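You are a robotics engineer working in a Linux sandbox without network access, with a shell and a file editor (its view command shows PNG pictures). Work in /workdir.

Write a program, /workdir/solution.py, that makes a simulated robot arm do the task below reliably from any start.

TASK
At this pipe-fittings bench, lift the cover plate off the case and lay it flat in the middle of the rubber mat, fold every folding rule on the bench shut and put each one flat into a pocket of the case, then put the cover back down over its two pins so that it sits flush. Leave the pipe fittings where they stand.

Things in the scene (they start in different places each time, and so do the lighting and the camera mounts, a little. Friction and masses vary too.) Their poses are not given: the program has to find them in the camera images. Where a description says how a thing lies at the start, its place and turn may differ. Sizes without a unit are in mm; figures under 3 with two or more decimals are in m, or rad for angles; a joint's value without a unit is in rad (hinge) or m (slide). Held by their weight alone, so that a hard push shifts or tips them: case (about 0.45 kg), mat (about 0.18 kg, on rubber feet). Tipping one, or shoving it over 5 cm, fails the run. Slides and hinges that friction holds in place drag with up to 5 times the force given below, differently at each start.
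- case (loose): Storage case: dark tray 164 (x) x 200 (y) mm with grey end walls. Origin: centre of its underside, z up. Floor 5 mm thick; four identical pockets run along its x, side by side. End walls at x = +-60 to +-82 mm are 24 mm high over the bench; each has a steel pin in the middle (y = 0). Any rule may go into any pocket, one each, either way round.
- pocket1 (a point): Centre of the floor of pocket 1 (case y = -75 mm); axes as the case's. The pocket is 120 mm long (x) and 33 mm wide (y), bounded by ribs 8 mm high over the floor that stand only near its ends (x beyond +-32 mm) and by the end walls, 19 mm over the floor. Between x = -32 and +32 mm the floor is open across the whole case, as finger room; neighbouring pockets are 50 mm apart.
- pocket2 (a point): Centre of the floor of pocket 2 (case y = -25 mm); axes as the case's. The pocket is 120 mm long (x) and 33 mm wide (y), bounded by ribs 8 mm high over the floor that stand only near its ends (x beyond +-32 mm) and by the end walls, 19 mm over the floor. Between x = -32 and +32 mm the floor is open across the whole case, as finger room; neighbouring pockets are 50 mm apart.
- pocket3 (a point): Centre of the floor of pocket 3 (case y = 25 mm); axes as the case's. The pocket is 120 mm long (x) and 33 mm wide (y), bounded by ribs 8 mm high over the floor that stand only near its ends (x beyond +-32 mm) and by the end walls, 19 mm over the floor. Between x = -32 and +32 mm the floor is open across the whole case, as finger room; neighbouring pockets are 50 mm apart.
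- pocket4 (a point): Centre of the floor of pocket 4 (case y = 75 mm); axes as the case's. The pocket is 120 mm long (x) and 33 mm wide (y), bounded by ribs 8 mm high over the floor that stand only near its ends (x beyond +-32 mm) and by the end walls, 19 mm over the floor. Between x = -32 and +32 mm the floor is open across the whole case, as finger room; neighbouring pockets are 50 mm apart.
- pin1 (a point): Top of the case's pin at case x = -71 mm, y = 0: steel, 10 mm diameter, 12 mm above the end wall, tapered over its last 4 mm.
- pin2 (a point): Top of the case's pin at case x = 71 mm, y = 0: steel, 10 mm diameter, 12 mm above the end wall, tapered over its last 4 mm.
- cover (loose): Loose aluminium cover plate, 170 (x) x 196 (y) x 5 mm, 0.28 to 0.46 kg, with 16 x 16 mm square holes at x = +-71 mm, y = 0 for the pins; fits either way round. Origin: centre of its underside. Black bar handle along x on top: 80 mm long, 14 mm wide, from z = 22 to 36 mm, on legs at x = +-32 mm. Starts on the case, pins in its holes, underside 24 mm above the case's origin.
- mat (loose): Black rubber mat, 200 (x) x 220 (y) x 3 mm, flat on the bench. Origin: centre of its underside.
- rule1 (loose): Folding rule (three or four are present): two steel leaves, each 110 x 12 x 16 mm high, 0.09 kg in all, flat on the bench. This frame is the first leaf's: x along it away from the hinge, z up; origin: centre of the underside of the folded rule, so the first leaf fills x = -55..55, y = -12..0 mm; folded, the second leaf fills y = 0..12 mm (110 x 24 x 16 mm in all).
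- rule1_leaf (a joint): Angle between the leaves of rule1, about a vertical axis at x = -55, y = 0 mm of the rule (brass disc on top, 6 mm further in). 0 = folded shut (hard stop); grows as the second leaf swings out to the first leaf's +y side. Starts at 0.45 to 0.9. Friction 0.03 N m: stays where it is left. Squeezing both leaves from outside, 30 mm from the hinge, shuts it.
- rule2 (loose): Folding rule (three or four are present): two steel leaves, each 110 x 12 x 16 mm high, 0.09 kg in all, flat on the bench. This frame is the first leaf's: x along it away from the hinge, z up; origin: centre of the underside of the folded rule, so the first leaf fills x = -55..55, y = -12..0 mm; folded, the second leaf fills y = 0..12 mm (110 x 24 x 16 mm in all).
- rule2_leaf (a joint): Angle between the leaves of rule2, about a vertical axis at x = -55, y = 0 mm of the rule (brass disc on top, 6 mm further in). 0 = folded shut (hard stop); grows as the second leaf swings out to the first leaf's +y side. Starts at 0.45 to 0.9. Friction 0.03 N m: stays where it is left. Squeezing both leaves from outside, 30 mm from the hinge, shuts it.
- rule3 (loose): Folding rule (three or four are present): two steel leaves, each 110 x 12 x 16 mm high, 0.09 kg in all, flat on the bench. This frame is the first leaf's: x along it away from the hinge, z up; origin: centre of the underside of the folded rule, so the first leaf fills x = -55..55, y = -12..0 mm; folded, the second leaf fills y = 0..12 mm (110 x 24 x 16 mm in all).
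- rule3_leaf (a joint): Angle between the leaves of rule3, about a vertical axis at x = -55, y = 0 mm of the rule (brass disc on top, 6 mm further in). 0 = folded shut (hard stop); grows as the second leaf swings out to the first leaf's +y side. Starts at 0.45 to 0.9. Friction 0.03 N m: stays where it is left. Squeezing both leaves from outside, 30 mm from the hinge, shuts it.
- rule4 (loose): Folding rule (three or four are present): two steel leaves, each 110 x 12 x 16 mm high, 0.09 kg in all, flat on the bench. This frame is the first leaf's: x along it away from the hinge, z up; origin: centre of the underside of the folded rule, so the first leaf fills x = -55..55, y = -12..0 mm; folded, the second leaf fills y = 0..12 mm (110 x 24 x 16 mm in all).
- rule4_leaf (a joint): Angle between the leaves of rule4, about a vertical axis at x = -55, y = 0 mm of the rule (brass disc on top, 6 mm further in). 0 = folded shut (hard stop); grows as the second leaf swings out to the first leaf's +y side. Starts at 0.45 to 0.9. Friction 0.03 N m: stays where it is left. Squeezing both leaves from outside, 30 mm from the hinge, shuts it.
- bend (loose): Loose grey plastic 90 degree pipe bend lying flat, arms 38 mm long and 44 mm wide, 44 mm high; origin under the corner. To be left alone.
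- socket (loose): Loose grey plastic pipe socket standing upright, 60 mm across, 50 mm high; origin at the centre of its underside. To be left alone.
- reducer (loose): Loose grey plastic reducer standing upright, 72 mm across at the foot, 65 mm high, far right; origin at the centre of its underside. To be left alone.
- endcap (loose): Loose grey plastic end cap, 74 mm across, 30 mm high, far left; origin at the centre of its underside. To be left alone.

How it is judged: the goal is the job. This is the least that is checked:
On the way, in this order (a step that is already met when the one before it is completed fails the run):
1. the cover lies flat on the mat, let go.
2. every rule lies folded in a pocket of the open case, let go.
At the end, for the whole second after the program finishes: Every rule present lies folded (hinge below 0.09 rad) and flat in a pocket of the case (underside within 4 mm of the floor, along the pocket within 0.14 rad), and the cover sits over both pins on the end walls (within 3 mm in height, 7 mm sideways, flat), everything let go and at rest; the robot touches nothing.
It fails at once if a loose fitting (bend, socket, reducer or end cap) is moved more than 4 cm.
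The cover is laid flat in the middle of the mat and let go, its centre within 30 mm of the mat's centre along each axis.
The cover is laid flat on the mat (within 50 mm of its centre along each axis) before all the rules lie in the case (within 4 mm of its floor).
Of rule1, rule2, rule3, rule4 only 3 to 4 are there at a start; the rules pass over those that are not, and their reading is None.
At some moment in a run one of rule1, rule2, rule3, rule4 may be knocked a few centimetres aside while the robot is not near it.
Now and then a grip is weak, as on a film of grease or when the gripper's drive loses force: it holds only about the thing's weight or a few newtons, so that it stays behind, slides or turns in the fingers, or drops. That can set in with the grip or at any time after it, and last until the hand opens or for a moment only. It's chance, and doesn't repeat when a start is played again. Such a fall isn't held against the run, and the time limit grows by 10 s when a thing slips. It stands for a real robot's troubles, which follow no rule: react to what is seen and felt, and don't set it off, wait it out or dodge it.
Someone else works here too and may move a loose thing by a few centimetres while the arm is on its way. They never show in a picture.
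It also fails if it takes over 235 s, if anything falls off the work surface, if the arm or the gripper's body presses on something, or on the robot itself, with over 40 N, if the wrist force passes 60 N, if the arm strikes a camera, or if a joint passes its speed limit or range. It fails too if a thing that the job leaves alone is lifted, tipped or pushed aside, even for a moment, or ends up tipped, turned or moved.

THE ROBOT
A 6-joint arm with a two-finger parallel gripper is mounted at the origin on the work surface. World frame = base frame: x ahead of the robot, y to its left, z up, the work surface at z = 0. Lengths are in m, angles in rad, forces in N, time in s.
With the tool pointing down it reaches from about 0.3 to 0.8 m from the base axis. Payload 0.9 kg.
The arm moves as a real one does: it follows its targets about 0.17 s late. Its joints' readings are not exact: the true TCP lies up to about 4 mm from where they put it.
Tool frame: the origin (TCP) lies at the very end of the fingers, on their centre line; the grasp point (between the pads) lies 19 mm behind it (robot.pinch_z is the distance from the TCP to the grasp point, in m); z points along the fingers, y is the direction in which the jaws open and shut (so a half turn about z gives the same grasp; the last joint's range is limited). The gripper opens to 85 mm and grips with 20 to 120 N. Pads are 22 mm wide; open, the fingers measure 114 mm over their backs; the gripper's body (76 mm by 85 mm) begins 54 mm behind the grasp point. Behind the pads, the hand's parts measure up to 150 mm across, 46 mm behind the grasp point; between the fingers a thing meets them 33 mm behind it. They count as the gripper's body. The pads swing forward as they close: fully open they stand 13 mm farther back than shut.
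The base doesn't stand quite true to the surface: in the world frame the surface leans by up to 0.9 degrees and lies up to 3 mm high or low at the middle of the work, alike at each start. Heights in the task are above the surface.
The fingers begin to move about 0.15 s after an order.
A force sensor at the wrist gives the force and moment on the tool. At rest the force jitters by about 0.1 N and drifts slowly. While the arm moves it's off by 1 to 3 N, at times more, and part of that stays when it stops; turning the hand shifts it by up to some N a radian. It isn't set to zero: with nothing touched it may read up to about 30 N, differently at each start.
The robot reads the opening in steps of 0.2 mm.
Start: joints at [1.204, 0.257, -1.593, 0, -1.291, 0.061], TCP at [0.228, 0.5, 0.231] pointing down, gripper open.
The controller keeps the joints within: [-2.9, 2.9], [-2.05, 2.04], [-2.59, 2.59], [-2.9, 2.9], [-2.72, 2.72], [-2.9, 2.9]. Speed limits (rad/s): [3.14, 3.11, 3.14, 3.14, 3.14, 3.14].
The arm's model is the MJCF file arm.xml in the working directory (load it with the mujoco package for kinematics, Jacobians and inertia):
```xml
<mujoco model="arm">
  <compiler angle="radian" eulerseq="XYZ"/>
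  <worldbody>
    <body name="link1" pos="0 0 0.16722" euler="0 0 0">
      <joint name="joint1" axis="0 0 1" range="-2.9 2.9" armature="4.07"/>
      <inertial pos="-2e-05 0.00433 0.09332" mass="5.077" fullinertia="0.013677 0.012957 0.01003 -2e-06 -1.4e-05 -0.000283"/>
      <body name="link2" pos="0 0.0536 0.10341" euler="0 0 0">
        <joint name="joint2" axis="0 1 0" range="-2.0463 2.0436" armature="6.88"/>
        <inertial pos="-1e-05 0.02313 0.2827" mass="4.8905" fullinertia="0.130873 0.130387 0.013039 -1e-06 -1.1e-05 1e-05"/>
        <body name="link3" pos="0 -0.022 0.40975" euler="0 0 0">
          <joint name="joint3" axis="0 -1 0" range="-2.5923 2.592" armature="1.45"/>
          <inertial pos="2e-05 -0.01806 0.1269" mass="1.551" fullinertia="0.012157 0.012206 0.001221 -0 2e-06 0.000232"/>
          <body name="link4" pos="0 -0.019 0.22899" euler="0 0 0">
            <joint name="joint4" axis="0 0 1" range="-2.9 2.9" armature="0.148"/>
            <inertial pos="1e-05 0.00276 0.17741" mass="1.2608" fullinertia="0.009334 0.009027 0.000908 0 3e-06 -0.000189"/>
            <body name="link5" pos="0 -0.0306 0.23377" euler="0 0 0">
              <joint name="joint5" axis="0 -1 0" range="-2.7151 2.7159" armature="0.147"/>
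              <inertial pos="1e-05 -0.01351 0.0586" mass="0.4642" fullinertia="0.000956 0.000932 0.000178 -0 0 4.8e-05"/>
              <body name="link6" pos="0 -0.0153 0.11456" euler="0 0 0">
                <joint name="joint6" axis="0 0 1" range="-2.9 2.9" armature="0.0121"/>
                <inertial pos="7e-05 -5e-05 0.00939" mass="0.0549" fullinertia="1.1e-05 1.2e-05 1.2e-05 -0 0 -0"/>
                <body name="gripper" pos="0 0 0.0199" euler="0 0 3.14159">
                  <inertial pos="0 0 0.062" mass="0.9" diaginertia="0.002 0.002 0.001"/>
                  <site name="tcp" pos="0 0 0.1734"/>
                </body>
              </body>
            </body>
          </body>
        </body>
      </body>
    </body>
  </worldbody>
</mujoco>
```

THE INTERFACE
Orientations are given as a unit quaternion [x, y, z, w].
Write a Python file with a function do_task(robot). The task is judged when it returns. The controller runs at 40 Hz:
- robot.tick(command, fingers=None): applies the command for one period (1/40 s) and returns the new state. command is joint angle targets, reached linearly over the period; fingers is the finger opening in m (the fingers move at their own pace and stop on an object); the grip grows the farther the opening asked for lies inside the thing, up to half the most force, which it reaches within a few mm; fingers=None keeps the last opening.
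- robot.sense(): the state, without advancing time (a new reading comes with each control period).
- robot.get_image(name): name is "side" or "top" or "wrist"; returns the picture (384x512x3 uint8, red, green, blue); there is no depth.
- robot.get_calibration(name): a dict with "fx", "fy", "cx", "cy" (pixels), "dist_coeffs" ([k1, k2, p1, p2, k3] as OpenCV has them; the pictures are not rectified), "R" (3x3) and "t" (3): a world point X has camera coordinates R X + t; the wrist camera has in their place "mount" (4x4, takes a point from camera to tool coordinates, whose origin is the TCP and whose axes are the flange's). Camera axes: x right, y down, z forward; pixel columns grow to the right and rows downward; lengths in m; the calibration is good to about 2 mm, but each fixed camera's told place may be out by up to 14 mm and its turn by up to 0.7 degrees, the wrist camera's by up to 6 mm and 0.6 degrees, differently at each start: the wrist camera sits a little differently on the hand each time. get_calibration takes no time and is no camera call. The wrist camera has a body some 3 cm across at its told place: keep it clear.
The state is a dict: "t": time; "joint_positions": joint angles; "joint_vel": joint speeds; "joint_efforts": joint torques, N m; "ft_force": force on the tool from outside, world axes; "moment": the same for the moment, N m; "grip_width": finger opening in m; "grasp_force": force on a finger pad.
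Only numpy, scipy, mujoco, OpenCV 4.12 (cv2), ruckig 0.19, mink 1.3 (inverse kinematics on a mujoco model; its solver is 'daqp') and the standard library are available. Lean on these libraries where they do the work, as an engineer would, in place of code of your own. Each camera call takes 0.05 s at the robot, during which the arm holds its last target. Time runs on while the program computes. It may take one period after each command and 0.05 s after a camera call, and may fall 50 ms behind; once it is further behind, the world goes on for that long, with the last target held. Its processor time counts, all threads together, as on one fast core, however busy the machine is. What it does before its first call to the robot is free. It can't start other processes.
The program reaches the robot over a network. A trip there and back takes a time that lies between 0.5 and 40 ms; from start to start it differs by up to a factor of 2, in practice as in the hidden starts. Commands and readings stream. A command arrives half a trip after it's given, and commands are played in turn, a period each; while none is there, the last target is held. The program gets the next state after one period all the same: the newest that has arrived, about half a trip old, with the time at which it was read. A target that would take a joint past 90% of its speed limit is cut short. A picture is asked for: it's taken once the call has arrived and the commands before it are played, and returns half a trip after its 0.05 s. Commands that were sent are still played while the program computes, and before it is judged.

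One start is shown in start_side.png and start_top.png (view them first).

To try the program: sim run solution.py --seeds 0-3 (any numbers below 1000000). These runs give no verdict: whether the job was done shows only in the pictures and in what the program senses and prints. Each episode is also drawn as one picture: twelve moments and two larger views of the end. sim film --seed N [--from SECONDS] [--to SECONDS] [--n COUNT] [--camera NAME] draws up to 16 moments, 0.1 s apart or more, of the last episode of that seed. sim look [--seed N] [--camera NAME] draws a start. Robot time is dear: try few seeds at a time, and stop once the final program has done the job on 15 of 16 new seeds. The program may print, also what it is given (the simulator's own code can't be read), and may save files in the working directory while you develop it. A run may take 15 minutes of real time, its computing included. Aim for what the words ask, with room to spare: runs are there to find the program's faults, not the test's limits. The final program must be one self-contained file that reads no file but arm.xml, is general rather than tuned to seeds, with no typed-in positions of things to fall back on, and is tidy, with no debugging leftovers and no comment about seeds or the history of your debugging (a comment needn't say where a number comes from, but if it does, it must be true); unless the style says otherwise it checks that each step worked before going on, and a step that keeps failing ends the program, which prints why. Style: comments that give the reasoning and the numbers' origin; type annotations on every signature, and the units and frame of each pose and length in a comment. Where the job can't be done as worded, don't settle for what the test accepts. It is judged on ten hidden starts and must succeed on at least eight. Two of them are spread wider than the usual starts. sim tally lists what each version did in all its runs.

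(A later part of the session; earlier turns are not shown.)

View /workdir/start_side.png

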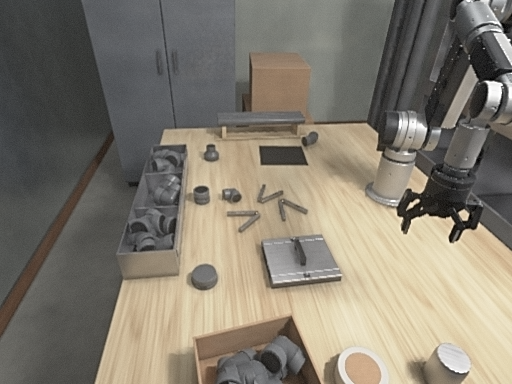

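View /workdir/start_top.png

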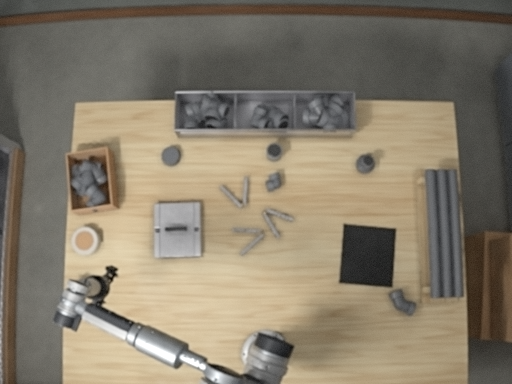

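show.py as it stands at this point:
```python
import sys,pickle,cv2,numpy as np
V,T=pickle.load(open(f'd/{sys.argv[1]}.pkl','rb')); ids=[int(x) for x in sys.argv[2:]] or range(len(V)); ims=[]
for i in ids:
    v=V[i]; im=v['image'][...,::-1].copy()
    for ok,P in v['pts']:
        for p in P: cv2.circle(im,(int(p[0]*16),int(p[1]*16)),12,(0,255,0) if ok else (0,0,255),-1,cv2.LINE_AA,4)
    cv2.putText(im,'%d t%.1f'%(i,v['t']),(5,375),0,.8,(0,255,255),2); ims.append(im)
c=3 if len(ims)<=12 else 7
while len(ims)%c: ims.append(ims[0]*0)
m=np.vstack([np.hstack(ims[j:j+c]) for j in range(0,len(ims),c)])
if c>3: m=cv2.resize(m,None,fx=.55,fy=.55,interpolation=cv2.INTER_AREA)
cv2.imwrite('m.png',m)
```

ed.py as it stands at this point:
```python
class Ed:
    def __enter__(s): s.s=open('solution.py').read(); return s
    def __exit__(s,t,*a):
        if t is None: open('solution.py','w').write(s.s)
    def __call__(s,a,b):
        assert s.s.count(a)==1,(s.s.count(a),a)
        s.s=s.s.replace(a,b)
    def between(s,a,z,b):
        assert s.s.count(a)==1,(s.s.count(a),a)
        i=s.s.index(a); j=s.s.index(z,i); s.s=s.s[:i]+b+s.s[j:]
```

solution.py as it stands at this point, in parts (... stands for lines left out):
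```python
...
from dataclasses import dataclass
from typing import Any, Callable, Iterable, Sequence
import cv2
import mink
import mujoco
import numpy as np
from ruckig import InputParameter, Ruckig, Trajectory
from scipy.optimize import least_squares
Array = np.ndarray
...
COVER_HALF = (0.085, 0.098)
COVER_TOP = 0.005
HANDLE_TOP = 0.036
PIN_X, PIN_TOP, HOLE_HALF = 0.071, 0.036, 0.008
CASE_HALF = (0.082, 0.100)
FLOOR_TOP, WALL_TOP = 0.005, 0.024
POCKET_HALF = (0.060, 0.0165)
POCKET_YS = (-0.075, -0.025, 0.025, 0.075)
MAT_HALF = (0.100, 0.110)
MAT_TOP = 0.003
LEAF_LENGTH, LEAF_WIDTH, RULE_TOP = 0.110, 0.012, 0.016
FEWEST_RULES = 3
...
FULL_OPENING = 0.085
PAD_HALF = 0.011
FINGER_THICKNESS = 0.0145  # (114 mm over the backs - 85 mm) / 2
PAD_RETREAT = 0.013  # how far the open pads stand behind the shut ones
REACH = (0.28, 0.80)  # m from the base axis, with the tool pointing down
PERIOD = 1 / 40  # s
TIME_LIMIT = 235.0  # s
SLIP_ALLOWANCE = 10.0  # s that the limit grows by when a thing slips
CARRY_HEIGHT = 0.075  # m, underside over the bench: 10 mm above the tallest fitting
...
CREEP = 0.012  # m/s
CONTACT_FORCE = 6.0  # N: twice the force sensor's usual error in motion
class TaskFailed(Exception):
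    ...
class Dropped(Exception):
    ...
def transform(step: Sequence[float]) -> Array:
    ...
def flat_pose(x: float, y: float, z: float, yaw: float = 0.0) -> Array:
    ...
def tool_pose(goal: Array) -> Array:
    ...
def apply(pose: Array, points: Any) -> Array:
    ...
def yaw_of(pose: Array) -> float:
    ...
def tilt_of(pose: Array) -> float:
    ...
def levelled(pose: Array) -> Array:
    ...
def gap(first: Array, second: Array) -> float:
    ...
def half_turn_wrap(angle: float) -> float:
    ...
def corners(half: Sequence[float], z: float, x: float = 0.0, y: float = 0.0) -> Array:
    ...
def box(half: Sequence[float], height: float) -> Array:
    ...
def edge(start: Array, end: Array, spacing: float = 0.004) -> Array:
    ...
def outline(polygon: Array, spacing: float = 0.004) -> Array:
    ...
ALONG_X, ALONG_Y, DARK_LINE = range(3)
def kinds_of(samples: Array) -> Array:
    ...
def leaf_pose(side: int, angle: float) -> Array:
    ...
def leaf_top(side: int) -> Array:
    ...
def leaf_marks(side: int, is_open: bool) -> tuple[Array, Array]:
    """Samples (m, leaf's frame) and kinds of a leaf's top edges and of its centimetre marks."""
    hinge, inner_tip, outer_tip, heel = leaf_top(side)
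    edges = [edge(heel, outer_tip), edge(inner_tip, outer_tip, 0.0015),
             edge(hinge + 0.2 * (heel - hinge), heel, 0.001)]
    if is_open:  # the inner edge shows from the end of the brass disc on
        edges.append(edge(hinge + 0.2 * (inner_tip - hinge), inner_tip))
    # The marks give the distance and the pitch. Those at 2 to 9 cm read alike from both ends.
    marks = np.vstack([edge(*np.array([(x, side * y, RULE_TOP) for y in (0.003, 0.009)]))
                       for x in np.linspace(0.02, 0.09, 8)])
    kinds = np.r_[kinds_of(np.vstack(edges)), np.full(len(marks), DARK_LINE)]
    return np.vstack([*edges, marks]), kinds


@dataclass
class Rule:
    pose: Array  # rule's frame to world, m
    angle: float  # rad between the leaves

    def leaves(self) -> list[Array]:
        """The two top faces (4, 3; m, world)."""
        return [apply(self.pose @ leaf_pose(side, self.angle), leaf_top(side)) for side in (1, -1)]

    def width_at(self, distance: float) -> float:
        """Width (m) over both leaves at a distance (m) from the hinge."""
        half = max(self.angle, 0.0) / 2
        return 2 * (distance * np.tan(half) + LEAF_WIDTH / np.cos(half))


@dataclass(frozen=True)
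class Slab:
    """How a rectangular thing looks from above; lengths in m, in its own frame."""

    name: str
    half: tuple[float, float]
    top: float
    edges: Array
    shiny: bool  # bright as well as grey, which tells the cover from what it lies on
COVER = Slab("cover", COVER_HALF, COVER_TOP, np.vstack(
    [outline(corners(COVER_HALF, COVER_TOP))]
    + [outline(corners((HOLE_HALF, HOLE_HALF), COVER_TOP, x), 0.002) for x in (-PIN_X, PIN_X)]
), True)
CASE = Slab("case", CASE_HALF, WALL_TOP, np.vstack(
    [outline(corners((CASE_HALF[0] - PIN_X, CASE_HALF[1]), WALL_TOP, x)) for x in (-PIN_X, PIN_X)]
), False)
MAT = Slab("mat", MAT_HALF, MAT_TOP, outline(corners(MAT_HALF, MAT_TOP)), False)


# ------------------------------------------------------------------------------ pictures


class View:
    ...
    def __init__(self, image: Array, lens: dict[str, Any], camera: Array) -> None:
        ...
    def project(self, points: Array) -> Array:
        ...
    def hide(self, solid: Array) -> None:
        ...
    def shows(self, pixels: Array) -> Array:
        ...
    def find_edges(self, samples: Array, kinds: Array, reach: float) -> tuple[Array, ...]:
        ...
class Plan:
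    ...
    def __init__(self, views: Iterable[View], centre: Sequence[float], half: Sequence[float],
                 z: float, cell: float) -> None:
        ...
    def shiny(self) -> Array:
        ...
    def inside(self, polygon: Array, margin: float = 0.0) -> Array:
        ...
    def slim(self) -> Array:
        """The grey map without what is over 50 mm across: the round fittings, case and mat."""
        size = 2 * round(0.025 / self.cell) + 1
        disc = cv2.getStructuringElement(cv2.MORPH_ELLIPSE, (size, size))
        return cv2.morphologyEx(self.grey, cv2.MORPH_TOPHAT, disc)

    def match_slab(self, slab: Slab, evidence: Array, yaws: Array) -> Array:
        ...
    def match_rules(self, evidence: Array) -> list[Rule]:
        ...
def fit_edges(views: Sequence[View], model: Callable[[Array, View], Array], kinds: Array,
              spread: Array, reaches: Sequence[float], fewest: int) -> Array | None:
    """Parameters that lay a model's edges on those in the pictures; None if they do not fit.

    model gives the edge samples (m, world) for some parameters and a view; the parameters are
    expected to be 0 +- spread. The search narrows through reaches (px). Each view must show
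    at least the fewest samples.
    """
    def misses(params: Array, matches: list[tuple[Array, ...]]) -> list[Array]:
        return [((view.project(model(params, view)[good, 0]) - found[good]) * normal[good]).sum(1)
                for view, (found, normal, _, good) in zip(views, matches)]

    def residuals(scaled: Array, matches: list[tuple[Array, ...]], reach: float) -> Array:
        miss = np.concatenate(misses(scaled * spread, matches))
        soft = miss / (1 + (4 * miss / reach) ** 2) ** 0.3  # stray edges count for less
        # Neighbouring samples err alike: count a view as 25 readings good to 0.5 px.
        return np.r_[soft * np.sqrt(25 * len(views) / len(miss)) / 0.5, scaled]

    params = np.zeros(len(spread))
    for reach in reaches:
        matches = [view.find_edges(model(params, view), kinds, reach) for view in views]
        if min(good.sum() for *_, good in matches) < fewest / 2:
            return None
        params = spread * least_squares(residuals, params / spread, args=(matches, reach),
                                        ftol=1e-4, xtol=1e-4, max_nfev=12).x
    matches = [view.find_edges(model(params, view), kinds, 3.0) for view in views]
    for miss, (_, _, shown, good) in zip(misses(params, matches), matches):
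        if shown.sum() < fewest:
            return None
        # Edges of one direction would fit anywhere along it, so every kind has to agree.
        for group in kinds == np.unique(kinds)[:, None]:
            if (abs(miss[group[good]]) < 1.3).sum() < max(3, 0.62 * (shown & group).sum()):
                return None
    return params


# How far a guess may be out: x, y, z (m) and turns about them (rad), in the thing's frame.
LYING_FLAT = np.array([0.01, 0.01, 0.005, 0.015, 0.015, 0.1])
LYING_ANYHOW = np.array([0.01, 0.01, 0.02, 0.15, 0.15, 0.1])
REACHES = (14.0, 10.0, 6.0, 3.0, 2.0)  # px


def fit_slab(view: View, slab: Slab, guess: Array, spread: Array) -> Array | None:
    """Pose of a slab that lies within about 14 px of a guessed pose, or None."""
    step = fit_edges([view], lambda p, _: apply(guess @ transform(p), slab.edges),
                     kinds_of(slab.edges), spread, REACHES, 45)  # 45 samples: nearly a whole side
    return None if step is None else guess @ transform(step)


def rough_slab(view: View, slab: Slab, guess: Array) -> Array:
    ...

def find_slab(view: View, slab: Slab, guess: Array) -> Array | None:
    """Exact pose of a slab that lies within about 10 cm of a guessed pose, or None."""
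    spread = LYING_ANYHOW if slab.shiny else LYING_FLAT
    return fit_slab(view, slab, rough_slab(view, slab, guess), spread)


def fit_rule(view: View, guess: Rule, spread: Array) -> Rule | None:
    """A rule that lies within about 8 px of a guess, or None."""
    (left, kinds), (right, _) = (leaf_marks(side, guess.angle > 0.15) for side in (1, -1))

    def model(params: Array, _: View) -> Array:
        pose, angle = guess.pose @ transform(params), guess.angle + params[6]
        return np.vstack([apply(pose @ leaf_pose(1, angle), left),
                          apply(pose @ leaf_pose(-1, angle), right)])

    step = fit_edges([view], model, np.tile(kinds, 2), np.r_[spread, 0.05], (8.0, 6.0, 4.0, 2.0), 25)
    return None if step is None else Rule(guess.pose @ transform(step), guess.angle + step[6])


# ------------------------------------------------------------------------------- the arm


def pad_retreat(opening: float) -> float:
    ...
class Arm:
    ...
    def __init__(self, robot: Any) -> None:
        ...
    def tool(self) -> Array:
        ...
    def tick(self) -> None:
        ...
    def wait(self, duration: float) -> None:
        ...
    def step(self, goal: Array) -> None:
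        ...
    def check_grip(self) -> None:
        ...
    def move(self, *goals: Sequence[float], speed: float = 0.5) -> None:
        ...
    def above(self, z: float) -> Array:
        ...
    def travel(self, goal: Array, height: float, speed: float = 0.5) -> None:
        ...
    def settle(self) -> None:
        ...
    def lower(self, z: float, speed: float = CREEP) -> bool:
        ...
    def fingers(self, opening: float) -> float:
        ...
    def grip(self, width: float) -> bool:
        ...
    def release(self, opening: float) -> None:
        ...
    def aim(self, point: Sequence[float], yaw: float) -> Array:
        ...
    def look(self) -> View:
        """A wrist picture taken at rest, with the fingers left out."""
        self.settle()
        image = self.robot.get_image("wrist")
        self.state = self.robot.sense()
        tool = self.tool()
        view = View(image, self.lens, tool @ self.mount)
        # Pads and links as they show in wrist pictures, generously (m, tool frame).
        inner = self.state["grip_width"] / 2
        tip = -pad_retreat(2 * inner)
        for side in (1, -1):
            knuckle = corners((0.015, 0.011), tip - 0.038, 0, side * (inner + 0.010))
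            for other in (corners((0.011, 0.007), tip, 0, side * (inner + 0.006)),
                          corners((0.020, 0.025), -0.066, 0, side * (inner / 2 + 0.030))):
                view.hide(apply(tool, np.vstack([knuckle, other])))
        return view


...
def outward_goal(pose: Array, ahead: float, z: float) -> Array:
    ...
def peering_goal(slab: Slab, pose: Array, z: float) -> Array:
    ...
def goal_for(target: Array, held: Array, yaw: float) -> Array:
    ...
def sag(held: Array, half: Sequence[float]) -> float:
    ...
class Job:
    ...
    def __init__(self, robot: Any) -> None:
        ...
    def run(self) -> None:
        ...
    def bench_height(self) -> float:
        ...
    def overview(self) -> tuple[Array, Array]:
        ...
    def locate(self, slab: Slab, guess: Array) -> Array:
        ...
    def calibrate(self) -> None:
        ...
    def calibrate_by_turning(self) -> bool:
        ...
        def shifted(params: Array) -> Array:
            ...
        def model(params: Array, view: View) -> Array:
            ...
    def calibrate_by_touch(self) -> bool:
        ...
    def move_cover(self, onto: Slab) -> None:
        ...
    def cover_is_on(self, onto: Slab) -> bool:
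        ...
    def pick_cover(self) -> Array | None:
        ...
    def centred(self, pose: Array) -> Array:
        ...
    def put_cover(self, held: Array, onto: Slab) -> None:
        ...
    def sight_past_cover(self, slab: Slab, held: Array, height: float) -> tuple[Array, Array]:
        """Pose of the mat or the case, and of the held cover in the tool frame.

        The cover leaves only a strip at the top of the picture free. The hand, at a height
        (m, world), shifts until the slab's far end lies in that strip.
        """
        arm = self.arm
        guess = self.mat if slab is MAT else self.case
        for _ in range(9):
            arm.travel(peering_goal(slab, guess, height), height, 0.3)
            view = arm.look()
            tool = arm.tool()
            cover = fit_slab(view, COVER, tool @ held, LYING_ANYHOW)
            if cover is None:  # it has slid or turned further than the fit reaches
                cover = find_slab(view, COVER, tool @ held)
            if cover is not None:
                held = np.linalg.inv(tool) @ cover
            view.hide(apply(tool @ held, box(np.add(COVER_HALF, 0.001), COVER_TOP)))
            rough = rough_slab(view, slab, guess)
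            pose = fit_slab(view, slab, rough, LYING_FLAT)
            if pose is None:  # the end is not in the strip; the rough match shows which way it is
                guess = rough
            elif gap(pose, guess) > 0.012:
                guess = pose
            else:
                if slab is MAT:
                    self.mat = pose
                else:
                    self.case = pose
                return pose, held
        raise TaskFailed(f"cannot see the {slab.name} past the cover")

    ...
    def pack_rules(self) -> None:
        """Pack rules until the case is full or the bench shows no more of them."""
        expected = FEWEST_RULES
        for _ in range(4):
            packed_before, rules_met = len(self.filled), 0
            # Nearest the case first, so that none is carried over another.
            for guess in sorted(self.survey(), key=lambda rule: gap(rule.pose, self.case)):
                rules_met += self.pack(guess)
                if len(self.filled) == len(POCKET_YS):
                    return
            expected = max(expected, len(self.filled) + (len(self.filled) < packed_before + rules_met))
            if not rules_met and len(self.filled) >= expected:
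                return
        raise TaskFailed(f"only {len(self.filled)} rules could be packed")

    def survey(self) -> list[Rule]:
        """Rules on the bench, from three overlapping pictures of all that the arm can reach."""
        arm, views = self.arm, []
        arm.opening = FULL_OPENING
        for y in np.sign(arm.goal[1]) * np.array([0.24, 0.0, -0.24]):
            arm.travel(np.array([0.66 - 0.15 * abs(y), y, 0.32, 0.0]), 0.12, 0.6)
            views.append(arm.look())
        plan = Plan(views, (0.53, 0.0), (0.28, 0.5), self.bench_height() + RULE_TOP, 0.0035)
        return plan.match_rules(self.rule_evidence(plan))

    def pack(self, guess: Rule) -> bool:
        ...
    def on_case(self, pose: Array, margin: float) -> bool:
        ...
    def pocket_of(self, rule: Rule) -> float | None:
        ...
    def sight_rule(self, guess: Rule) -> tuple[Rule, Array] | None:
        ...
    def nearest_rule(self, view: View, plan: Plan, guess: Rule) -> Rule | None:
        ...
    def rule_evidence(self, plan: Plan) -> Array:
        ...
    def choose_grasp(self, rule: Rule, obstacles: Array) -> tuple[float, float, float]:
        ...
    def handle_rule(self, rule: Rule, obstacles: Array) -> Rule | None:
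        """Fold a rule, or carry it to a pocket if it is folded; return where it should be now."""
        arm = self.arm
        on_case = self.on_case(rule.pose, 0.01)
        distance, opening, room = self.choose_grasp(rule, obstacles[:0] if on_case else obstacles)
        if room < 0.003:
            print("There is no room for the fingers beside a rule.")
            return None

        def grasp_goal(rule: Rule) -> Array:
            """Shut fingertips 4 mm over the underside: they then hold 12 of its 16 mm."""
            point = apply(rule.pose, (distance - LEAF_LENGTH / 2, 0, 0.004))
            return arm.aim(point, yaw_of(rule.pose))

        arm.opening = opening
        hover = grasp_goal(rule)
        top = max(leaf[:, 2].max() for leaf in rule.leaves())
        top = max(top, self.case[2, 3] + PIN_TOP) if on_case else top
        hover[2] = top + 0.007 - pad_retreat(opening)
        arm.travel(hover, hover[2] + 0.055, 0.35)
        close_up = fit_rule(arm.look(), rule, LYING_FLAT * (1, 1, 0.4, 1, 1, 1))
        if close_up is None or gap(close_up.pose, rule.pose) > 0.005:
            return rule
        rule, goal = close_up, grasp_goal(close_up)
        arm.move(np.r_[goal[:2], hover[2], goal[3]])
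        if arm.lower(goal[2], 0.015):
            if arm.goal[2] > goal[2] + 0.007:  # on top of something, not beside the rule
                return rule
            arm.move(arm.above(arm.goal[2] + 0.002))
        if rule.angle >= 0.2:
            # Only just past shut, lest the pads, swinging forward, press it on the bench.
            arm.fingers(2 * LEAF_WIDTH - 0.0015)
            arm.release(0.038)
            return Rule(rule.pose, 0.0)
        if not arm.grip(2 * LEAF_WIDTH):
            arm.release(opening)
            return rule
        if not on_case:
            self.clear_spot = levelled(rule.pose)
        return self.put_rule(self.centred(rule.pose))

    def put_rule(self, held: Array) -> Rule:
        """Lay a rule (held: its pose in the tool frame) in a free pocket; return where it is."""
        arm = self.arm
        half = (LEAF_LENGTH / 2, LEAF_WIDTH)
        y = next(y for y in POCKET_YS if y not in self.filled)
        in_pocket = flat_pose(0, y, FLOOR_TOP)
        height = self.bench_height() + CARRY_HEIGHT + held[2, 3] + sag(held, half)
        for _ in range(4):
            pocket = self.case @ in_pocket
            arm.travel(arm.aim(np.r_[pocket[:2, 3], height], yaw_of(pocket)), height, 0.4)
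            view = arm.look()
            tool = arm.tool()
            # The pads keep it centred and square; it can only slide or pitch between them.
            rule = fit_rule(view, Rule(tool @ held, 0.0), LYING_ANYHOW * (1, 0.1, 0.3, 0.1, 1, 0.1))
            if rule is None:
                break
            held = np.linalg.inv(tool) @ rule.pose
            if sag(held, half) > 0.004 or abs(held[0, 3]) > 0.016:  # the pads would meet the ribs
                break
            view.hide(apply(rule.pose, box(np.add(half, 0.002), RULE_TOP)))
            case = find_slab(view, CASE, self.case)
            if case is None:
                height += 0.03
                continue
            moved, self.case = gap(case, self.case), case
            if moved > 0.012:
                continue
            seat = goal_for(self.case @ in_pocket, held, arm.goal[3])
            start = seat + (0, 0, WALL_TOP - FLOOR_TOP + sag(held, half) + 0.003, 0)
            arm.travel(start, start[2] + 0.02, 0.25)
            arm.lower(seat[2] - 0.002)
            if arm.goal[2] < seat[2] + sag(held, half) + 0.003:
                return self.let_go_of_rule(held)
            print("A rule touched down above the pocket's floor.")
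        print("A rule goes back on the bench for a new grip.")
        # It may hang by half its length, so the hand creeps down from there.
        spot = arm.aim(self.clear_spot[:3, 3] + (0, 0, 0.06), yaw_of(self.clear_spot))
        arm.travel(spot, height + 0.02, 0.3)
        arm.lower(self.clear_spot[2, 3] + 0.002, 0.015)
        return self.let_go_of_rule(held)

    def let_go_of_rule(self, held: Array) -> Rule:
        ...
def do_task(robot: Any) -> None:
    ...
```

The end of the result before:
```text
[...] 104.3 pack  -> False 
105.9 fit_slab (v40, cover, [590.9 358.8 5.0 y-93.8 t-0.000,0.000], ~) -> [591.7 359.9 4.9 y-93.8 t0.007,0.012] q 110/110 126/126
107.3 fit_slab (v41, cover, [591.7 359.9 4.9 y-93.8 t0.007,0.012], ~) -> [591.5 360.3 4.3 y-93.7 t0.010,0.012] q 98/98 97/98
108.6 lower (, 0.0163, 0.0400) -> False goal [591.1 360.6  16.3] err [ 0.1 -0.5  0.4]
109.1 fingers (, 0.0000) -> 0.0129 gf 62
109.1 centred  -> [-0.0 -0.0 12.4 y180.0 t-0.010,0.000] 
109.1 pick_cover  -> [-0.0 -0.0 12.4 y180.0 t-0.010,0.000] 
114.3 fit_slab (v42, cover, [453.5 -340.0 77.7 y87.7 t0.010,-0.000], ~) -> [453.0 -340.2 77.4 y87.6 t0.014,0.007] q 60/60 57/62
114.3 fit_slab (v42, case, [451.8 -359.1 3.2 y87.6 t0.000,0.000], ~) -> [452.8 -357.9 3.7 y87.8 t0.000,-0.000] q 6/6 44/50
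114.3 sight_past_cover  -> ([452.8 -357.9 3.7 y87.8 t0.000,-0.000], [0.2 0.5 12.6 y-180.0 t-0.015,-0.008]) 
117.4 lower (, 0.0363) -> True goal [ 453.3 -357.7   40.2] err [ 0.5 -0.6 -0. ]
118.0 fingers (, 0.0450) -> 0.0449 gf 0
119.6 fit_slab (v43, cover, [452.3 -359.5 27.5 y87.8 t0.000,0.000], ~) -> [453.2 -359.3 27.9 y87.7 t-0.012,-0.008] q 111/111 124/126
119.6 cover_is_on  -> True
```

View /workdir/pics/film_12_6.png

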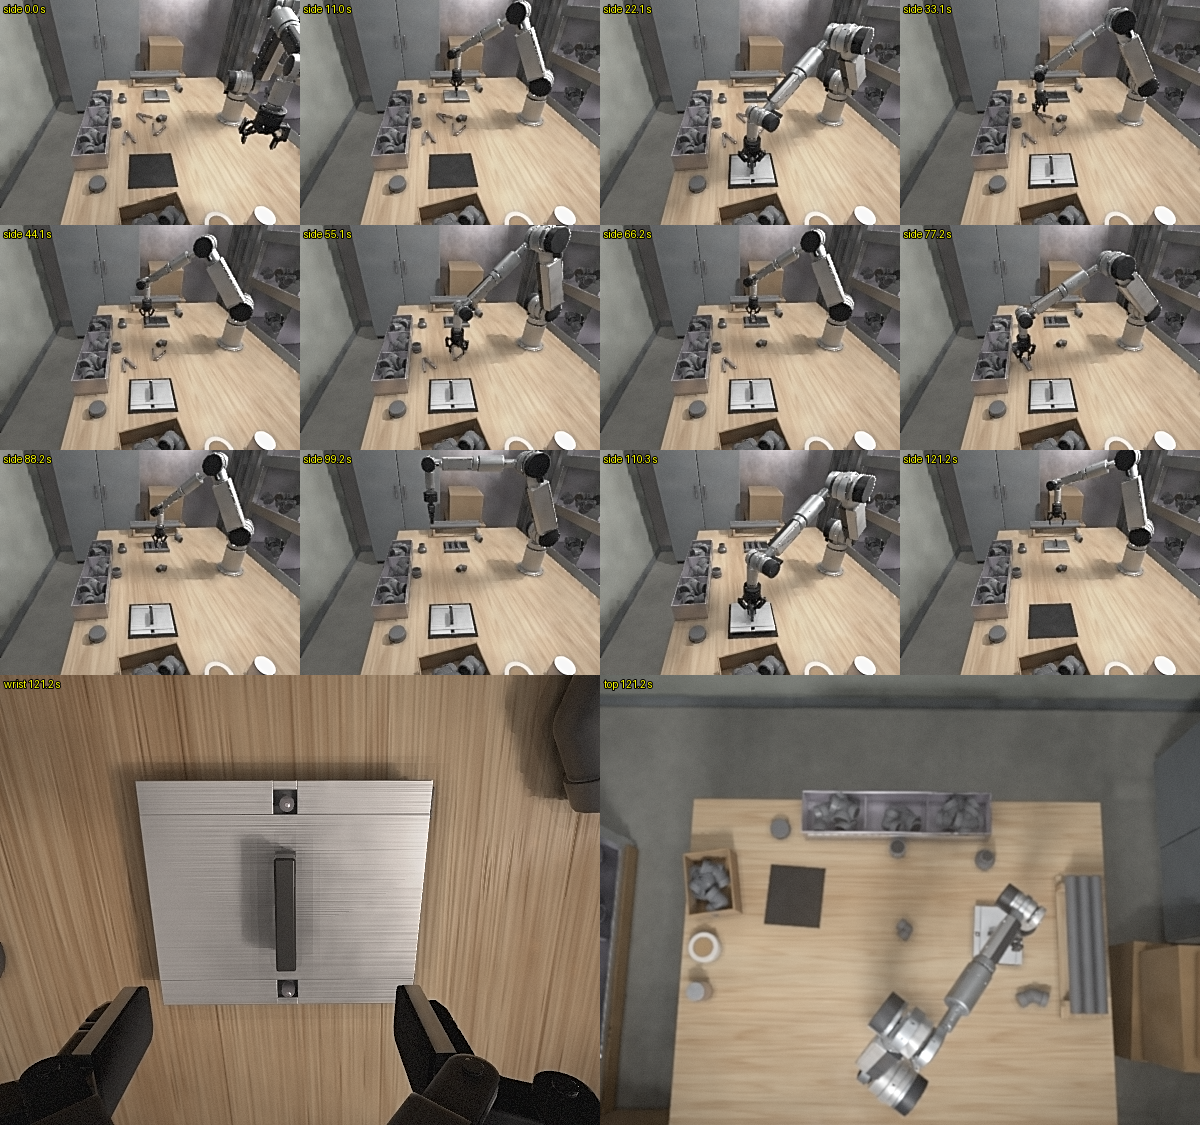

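```bash
cd /workdir; python show.py 388.6925 26 28 36; cp m.png a.png;  python show.py 400.3924 9 16 18; cp m.png b.png; python show.py 403.8268 10 25 34; cp m.png c.png;  python show.py 368.4747 16 10 31; python -c "
import cv2,numpy as np
cv2.imwrite('m.png',np.vstack([cv2.imread(f+'.png') for f in 'abcm']))"
```

View /workdir/m.png

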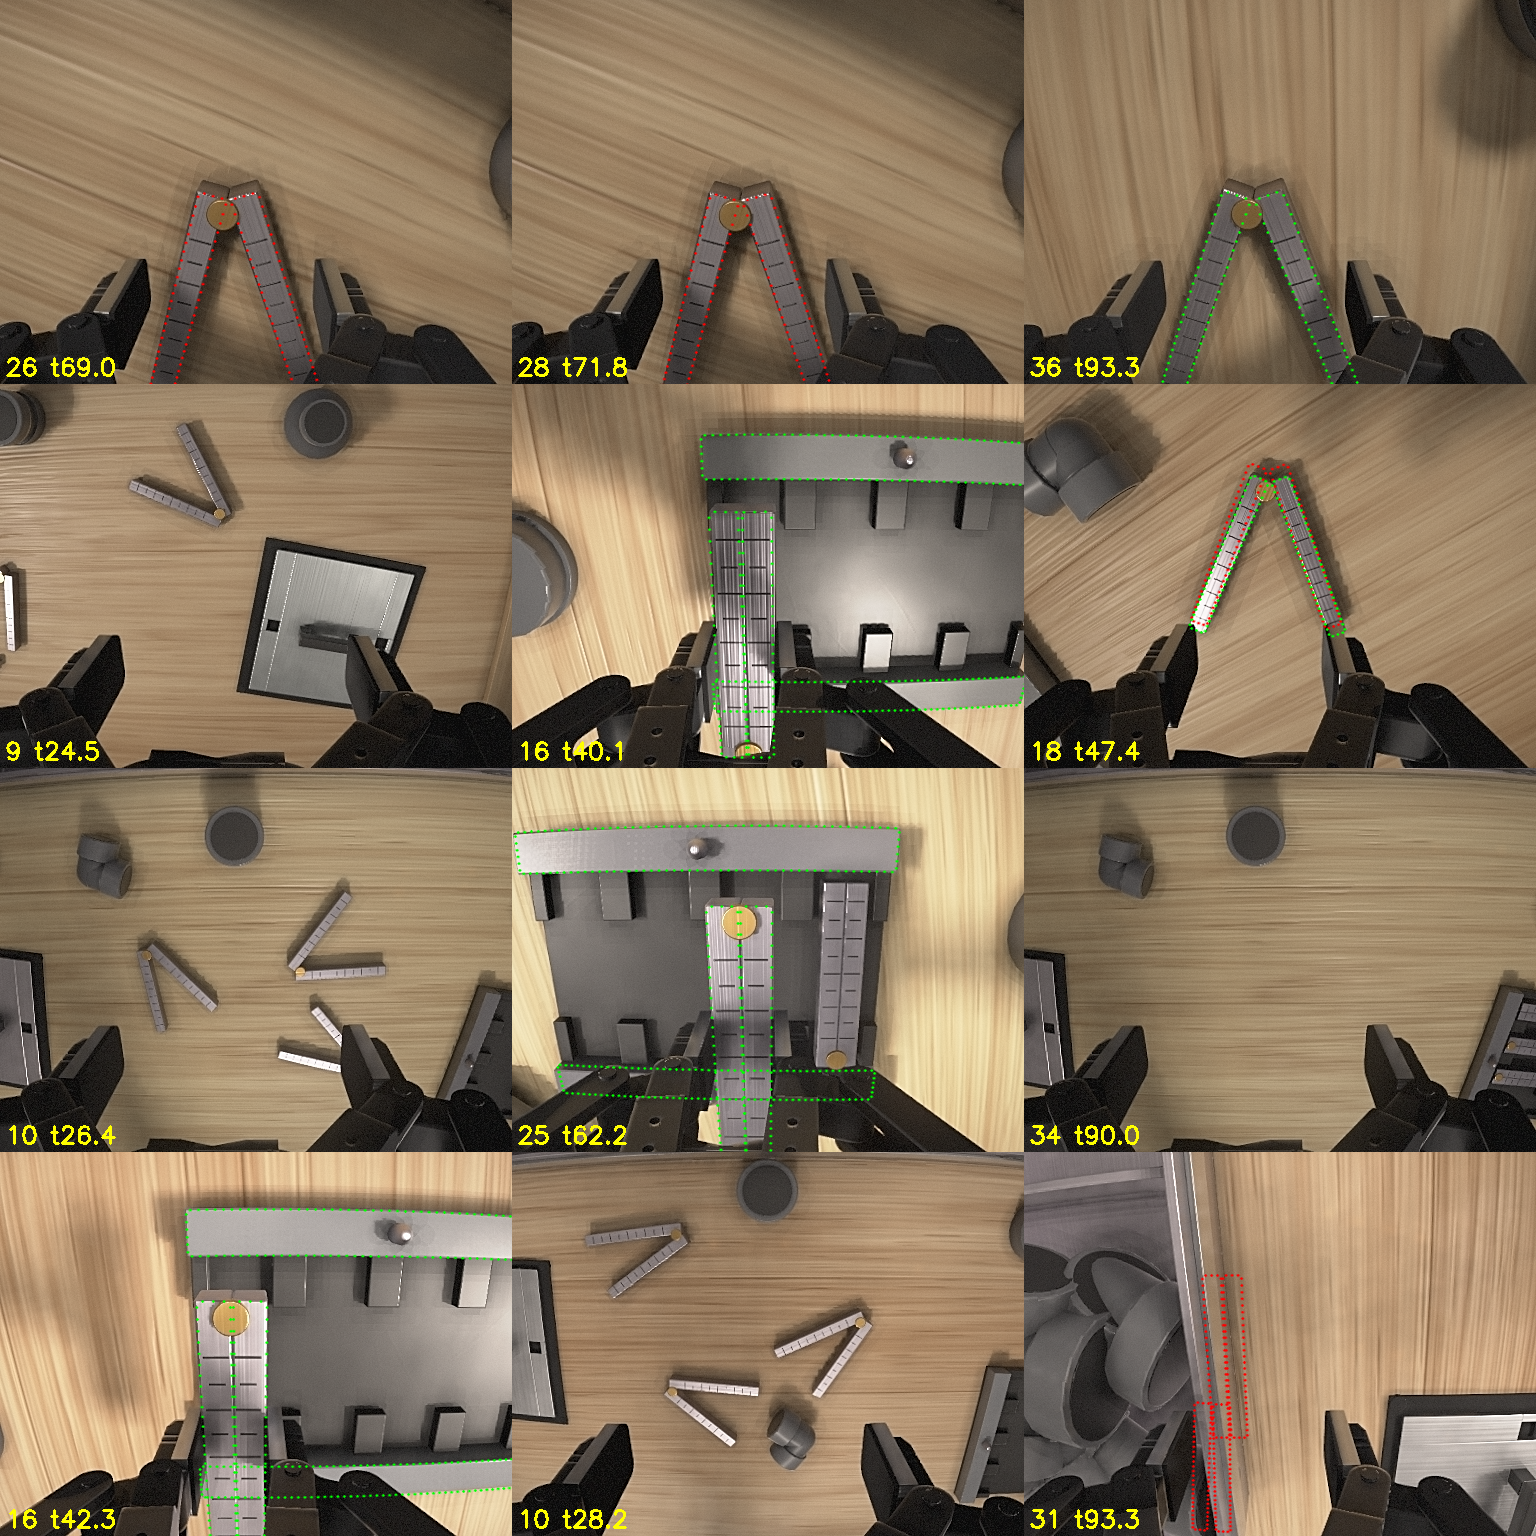

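```bash
cd /workdir; python - <<'EOF'
from ed import Ed
with Ed() as rep:
    rep('''        return cv2.morphologyEx(self.grey, cv2.MORPH_TOPHAT, disc)
''','''        # What runs out of sight may be wide as well, like the bins behind the work area.
        unsure = np.pad(np.maximum(self.grey, ~self.seen), size, constant_values=1)
        return cv2.morphologyEx(unsure, cv2.MORPH_TOPHAT, disc)[size:-size, size:-size] * self.seen
''')
    # spreads
    rep.between("# How far a guess may be out","def fit_slab",'''REACHES = (14.0, 10.0, 6.0, 3.0, 2.0)  # px


''')
    rep('''@dataclass(frozen=True)
class Slab:''','''# How far a guessed pose may be out: x, y, z (m) and turns about them (rad), in its own frame.
LYING_FLAT = np.array([0.01, 0.01, 0.005, 0.015, 0.015, 0.1])
LYING_ANYHOW = np.array([0.01, 0.01, 0.02, 0.15, 0.15, 0.1])
AT_KNOWN_HEIGHT = np.array([0.01, 0.01, 0.0003, 0.006, 0.006, 0.1])


@dataclass(frozen=True)
class Slab:''')
    rep("    shiny: bool  # bright","    spread: Array\n    shiny: bool  # bright")
    rep("), True)\n","), LYING_ANYHOW, True)\n")
    rep("), False)\nMAT","), AT_KNOWN_HEIGHT, False)  # the height comes from tapping the cover\nMAT")
    rep("MAT_TOP)), False)","MAT_TOP)), LYING_FLAT, False)")
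    rep("    spread = LYING_ANYHOW if slab.shiny else LYING_FLAT\n    return fit_slab(view, slab, rough_slab(view, slab, guess), spread)","    return fit_slab(view, slab, rough_slab(view, slab, guess), slab.spread)")
    rep("fit_slab(view, slab, rough, LYING_FLAT)","fit_slab(view, slab, rough, slab.spread)")
    # lenient ends
    rep("spread: Array, reaches: Sequence[float], fewest: int) -> Array | None:","spread: Array, reaches: Sequence[float], fewest: int,\n              optional: Sequence[int] = ()) -> Array | None:")
    rep("    at least the fewest samples.\n","    at least the fewest samples, and bear out every kind of sample but the optional ones.\n")
    rep("kinds == np.unique(kinds)[:, None]","kinds == np.setdiff1d(kinds, optional)[:, None]")
    rep('''def fit_rule(view: View, guess: Rule, spread: Array) -> Rule | None:
    """A rule that lies within about 8 px of a guess, or None."""''','''def fit_rule(view: View, guess: Rule, spread: Array, tracking: bool = False) -> Rule | None:
    """A rule that lies within about 8 px of a guess, or None.

    Its ends have to show, lest the marks be matched 1 cm out; but not when tracking a rule
    that was measured a moment ago, as from close by an end can be all but invisible.
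    """''')
    rep("np.r_[spread, 0.05], (8.0, 6.0, 4.0, 2.0), 25)","np.r_[spread, 0.05],\n                     (8.0, 6.0, 4.0, 2.0), 25, [ALONG_Y] if tracking else [])")
    rep("LYING_FLAT * (1, 1, 0.4, 1, 1, 1))","LYING_FLAT * (1, 1, 0.4, 1, 1, 1), tracking=True)")
    rep("            rule = fit_rule(view, Rule(tool @ held, 0.0), LYING_ANYHOW * (1, 0.1, 0.3, 0.1, 1, 0.1))","            spread = LYING_ANYHOW * (1, 0.1, 0.3, 0.1, 0.5, 0.1)\n            rule = fit_rule(view, Rule(tool @ held, 0.0), spread, tracking=True)")
    rep("sag(held, half) > 0.004 or","sag(held, half) > 0.007 or")
    rep("seat[2] + sag(held, half) + 0.003:","seat[2] + sag(held, half) + 0.004:  # half a rib's height")
    rep('''                view.hide(apply(tool, np.vstack([knuckle, other])))
''','''                view.hide(apply(tool, np.vstack([knuckle, other])))
        view.hide(apply(tool, corners((0.025, 0.035), -0.079)))  # the palm
''')
    rep("        return plan.match_rules(self.rule_evidence(plan))\n\n    def pack","        on_case = plan.inside(apply(self.case, corners(CASE_HALF, 0.0)), 0.01)\n        return plan.match_rules(self.rule_evidence(plan) * ~on_case)\n\n    def pack")
    rep('''        for _ in range(4):
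            pocket = self.case @ in_pocket
            arm.travel(arm.aim(np.r_[pocket[:2, 3], height], yaw_of(pocket)), height, 0.4)
''','''        hover = height - CARRY_HEIGHT + PIN_TOP + 0.018
        for attempt in range(4):
            pocket = self.case @ in_pocket
            goal = arm.aim(np.r_[pocket[:2, 3], hover], yaw_of(pocket))
            arm.travel(goal, hover if attempt else height, 0.4)
''')
    rep("                height += 0.03\n","                hover += 0.04\n")
    rep("arm.travel(start, start[2] + 0.02, 0.25)","arm.travel(start, min(hover, start[2] + 0.025), 0.25)")
    rep("arm.travel(spot, height + 0.02, 0.3)","arm.travel(spot, height + 0.035, 0.3)")
EOF
cat > drop.py <<'EOF'
exec(open('dev.py').read())
import random
# test only: force the fingers open at chosen moments of chosen carries
def do_task(robot,_run=do_task):
    plan=eval(open('plan.txt').read()); st=dict(n=0,t0=None,until=None,was=False)
    key=round(robot.get_calibration('wrist')['fx'],1)
    def hook(arm):
        held=arm.held_width is not None
        if held and not st['was']: st['n']+=1; st['t0']=now(); st['done']=False
        st['was']=held
        if held and st['n'] in plan and not st['done'] and plan[st['n']](now()-st['t0'],arm,G['job']):
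            st['done']=True; st['until']=now()+0.12; LOG.append('%.1f FORCED DROP'%now()); print('forced drop',st['n'],round(now(),1),(arm.tool()[:3,3]*1e3).round())
    G['hook']=hook
    class R:
        def __getattr__(s,n): return getattr(robot,n)
        def tick(s,q,f):
            if st['until'] and now()<st['until']: f=0.04
            return robot.tick(q,f)
    ji=so.Job.__init__
    def init(s,r): G['job']=s; ji(s,r)
    so.Job.__init__=init
    _run(R())
EOF
cat > plan.txt <<'EOF'
{1:lambda t,a,j:t>2.6, 3:lambda t,a,j:j.on_case(a.tool(),-0.012), 5:lambda t,a,j:j.on_case(a.tool(),0.02)}
EOF
time sim run drop.py --seeds 7-10
```

```text
seed 7: ran (39.1 s, 1.35 s of it while the program computed)
  peaks (forces smoothed over 0.04 s; joint_speed as a share of its limit): {'wrist_N': 21.56, 'joint_speed': 0.52}; upsets: ['rule2 knocked at 26.1 s']
  printed:
    forced drop 1 14.8 [324.  50.  90.]
    The cover slipped out of the fingers.
    Traceback (most recent call last):
      File "<string>", line 54, in do_task
      File "solution.py", line 1162, in do_task
        job.run()
        ~~~~~~~^^
      File "solution.py", line 706, in run
        self.pack_rules()
        ~~~~~~~~~~~~~~~^^
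      File "solution.py", line 935, in pack_rules
        rules_met += self.pack(guess)
                     ~~~~~~~~~^^^^^^^
      File "<string>", line 21, in g
      File "solution.py", line 961, in pack
        sighting = self.sight_rule(guess)
      File "solution.py", line 1009, in sight_rule
        rule = self.nearest_rule(view, plan, guess)
      File "solution.py", line 1028, in nearest_rule
        rule = fit_rule(view, start, LYING_ANYHOW * (1, 1, 1, 0.2, 1, 1))
      File "<string>", line 21, in g
      File "solution.py", line 473, in fit_rule
        step = fit_edges([view], model, np.tile(kinds, 2), np.r_[spread, 0.05],
    TypeError: fit_edges() takes 6 positional arguments but 7 were given
    
    key 391.6883
seed 8: ran (38.87 s, 1.35 s of it while the program computed)
  peaks (forces smoothed over 0.04 s; joint_speed as a share of its limit): {'wrist_N': 20.27, 'joint_speed': 0.58}; upsets: ['rule4 knocked at 13.5 s']
  printed:
    forced drop 1 15.2 [325. -86.  93.]
    The cover slipped out of the fingers.
    Traceback (most recent call last):
      File "<string>", line 54, in do_task
      File "solution.py", line 1162, in do_task
        job.run()
        ~~~~~~~^^
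      File "solution.py", line 706, in run
        self.pack_rules()
        ~~~~~~~~~~~~~~~^^
      File "solution.py", line 935, in pack_rules
        rules_met += self.pack(guess)
                     ~~~~~~~~~^^^^^^^
      File "<string>", line 21, in g
      File "solution.py", line 961, in pack
        sighting = self.sight_rule(guess)
      File "solution.py", line 1009, in sight_rule
        rule = self.nearest_rule(view, plan, guess)
      File "solution.py", line 1028, in nearest_rule
        rule = fit_rule(view, start, LYING_ANYHOW * (1, 1, 1, 0.2, 1, 1))
      File "<string>", line 21, in g
      File "solution.py", line 473, in fit_rule
        step = fit_edges([view], model, np.tile(kinds, 2), np.r_[spread, 0.05],
    TypeError: fit_edges() takes 6 positional arguments but 7 were given
    
    key 361.8414
seed 9: ran (40.7 s, 1.35 s of it while the program computed)
  peaks (forces smoothed over 0.04 s; joint_speed as a share of its limit): {'wrist_N': 9.35, 'joint_speed': 0.52}; upsets: ['mat was moved 22 mm at 25.2 s', 'rule4 knocked at 33.8 s']
  printed:
    forced drop 1 15.0 [322. 159.  90.]
    The cover slipped out of the fingers.
    Traceback (most recent call last):
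      File "<string>", line 54, in do_task
      File "solution.py", line 1162, in do_task
        job.run()
        ~~~~~~~^^
      File "solution.py", line 706, in run
        self.pack_rules()
        ~~~~~~~~~~~~~~~^^
      File "solution.py", line 935, in pack_rules
        rules_met += self.pack(guess)
                     ~~~~~~~~~^^^^^^^
      File "<string>", line 21, in g
      File "solution.py", line 961, in pack
        sighting = self.sight_rule(guess)
      File "solution.py", line 1009, in sight_rule
        rule = self.nearest_rule(view, plan, guess)
      File "solution.py", line 1028, in nearest_rule
        rule = fit_rule(view, start, LYING_ANYHOW * (1, 1, 1, 0.2, 1, 1))
      File "<string>", line 21, in g
      File "solution.py", line 473, in fit_rule
        step = fit_edges([view], model, np.tile(kinds, 2), np.r_[spread, 0.05],
    TypeError: fit_edges() takes 6 positional arguments but 7 were given
    
    key 412.9826
seed 10: ran (27.83 s, 0.98 s of it while the program computed)
  peaks (forces smoothed over 0.04 s; joint_speed as a share of its limit): {'wrist_N': 11.12, 'joint_speed': 0.52}; upsets: ['rule3 knocked at 14.0 s']
  printed:
    The cover slipped out of the fingers.
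    Stopped: the arm cannot reach [ 0.1 -0.9  0.1 -1.9].
    key 378.8148
seed 7 drawn, picture: /workdir/pics/film_16_7.png
seed 8 drawn, picture: /workdir/pics/film_16_8.png
seed 9 drawn, picture: /workdir/pics/film_16_9.png
seed 10 drawn, picture: /workdir/pics/film_16_10.png
4 run

real	0m41.961s
user	0m0.026s
sys	0m0.012s
```

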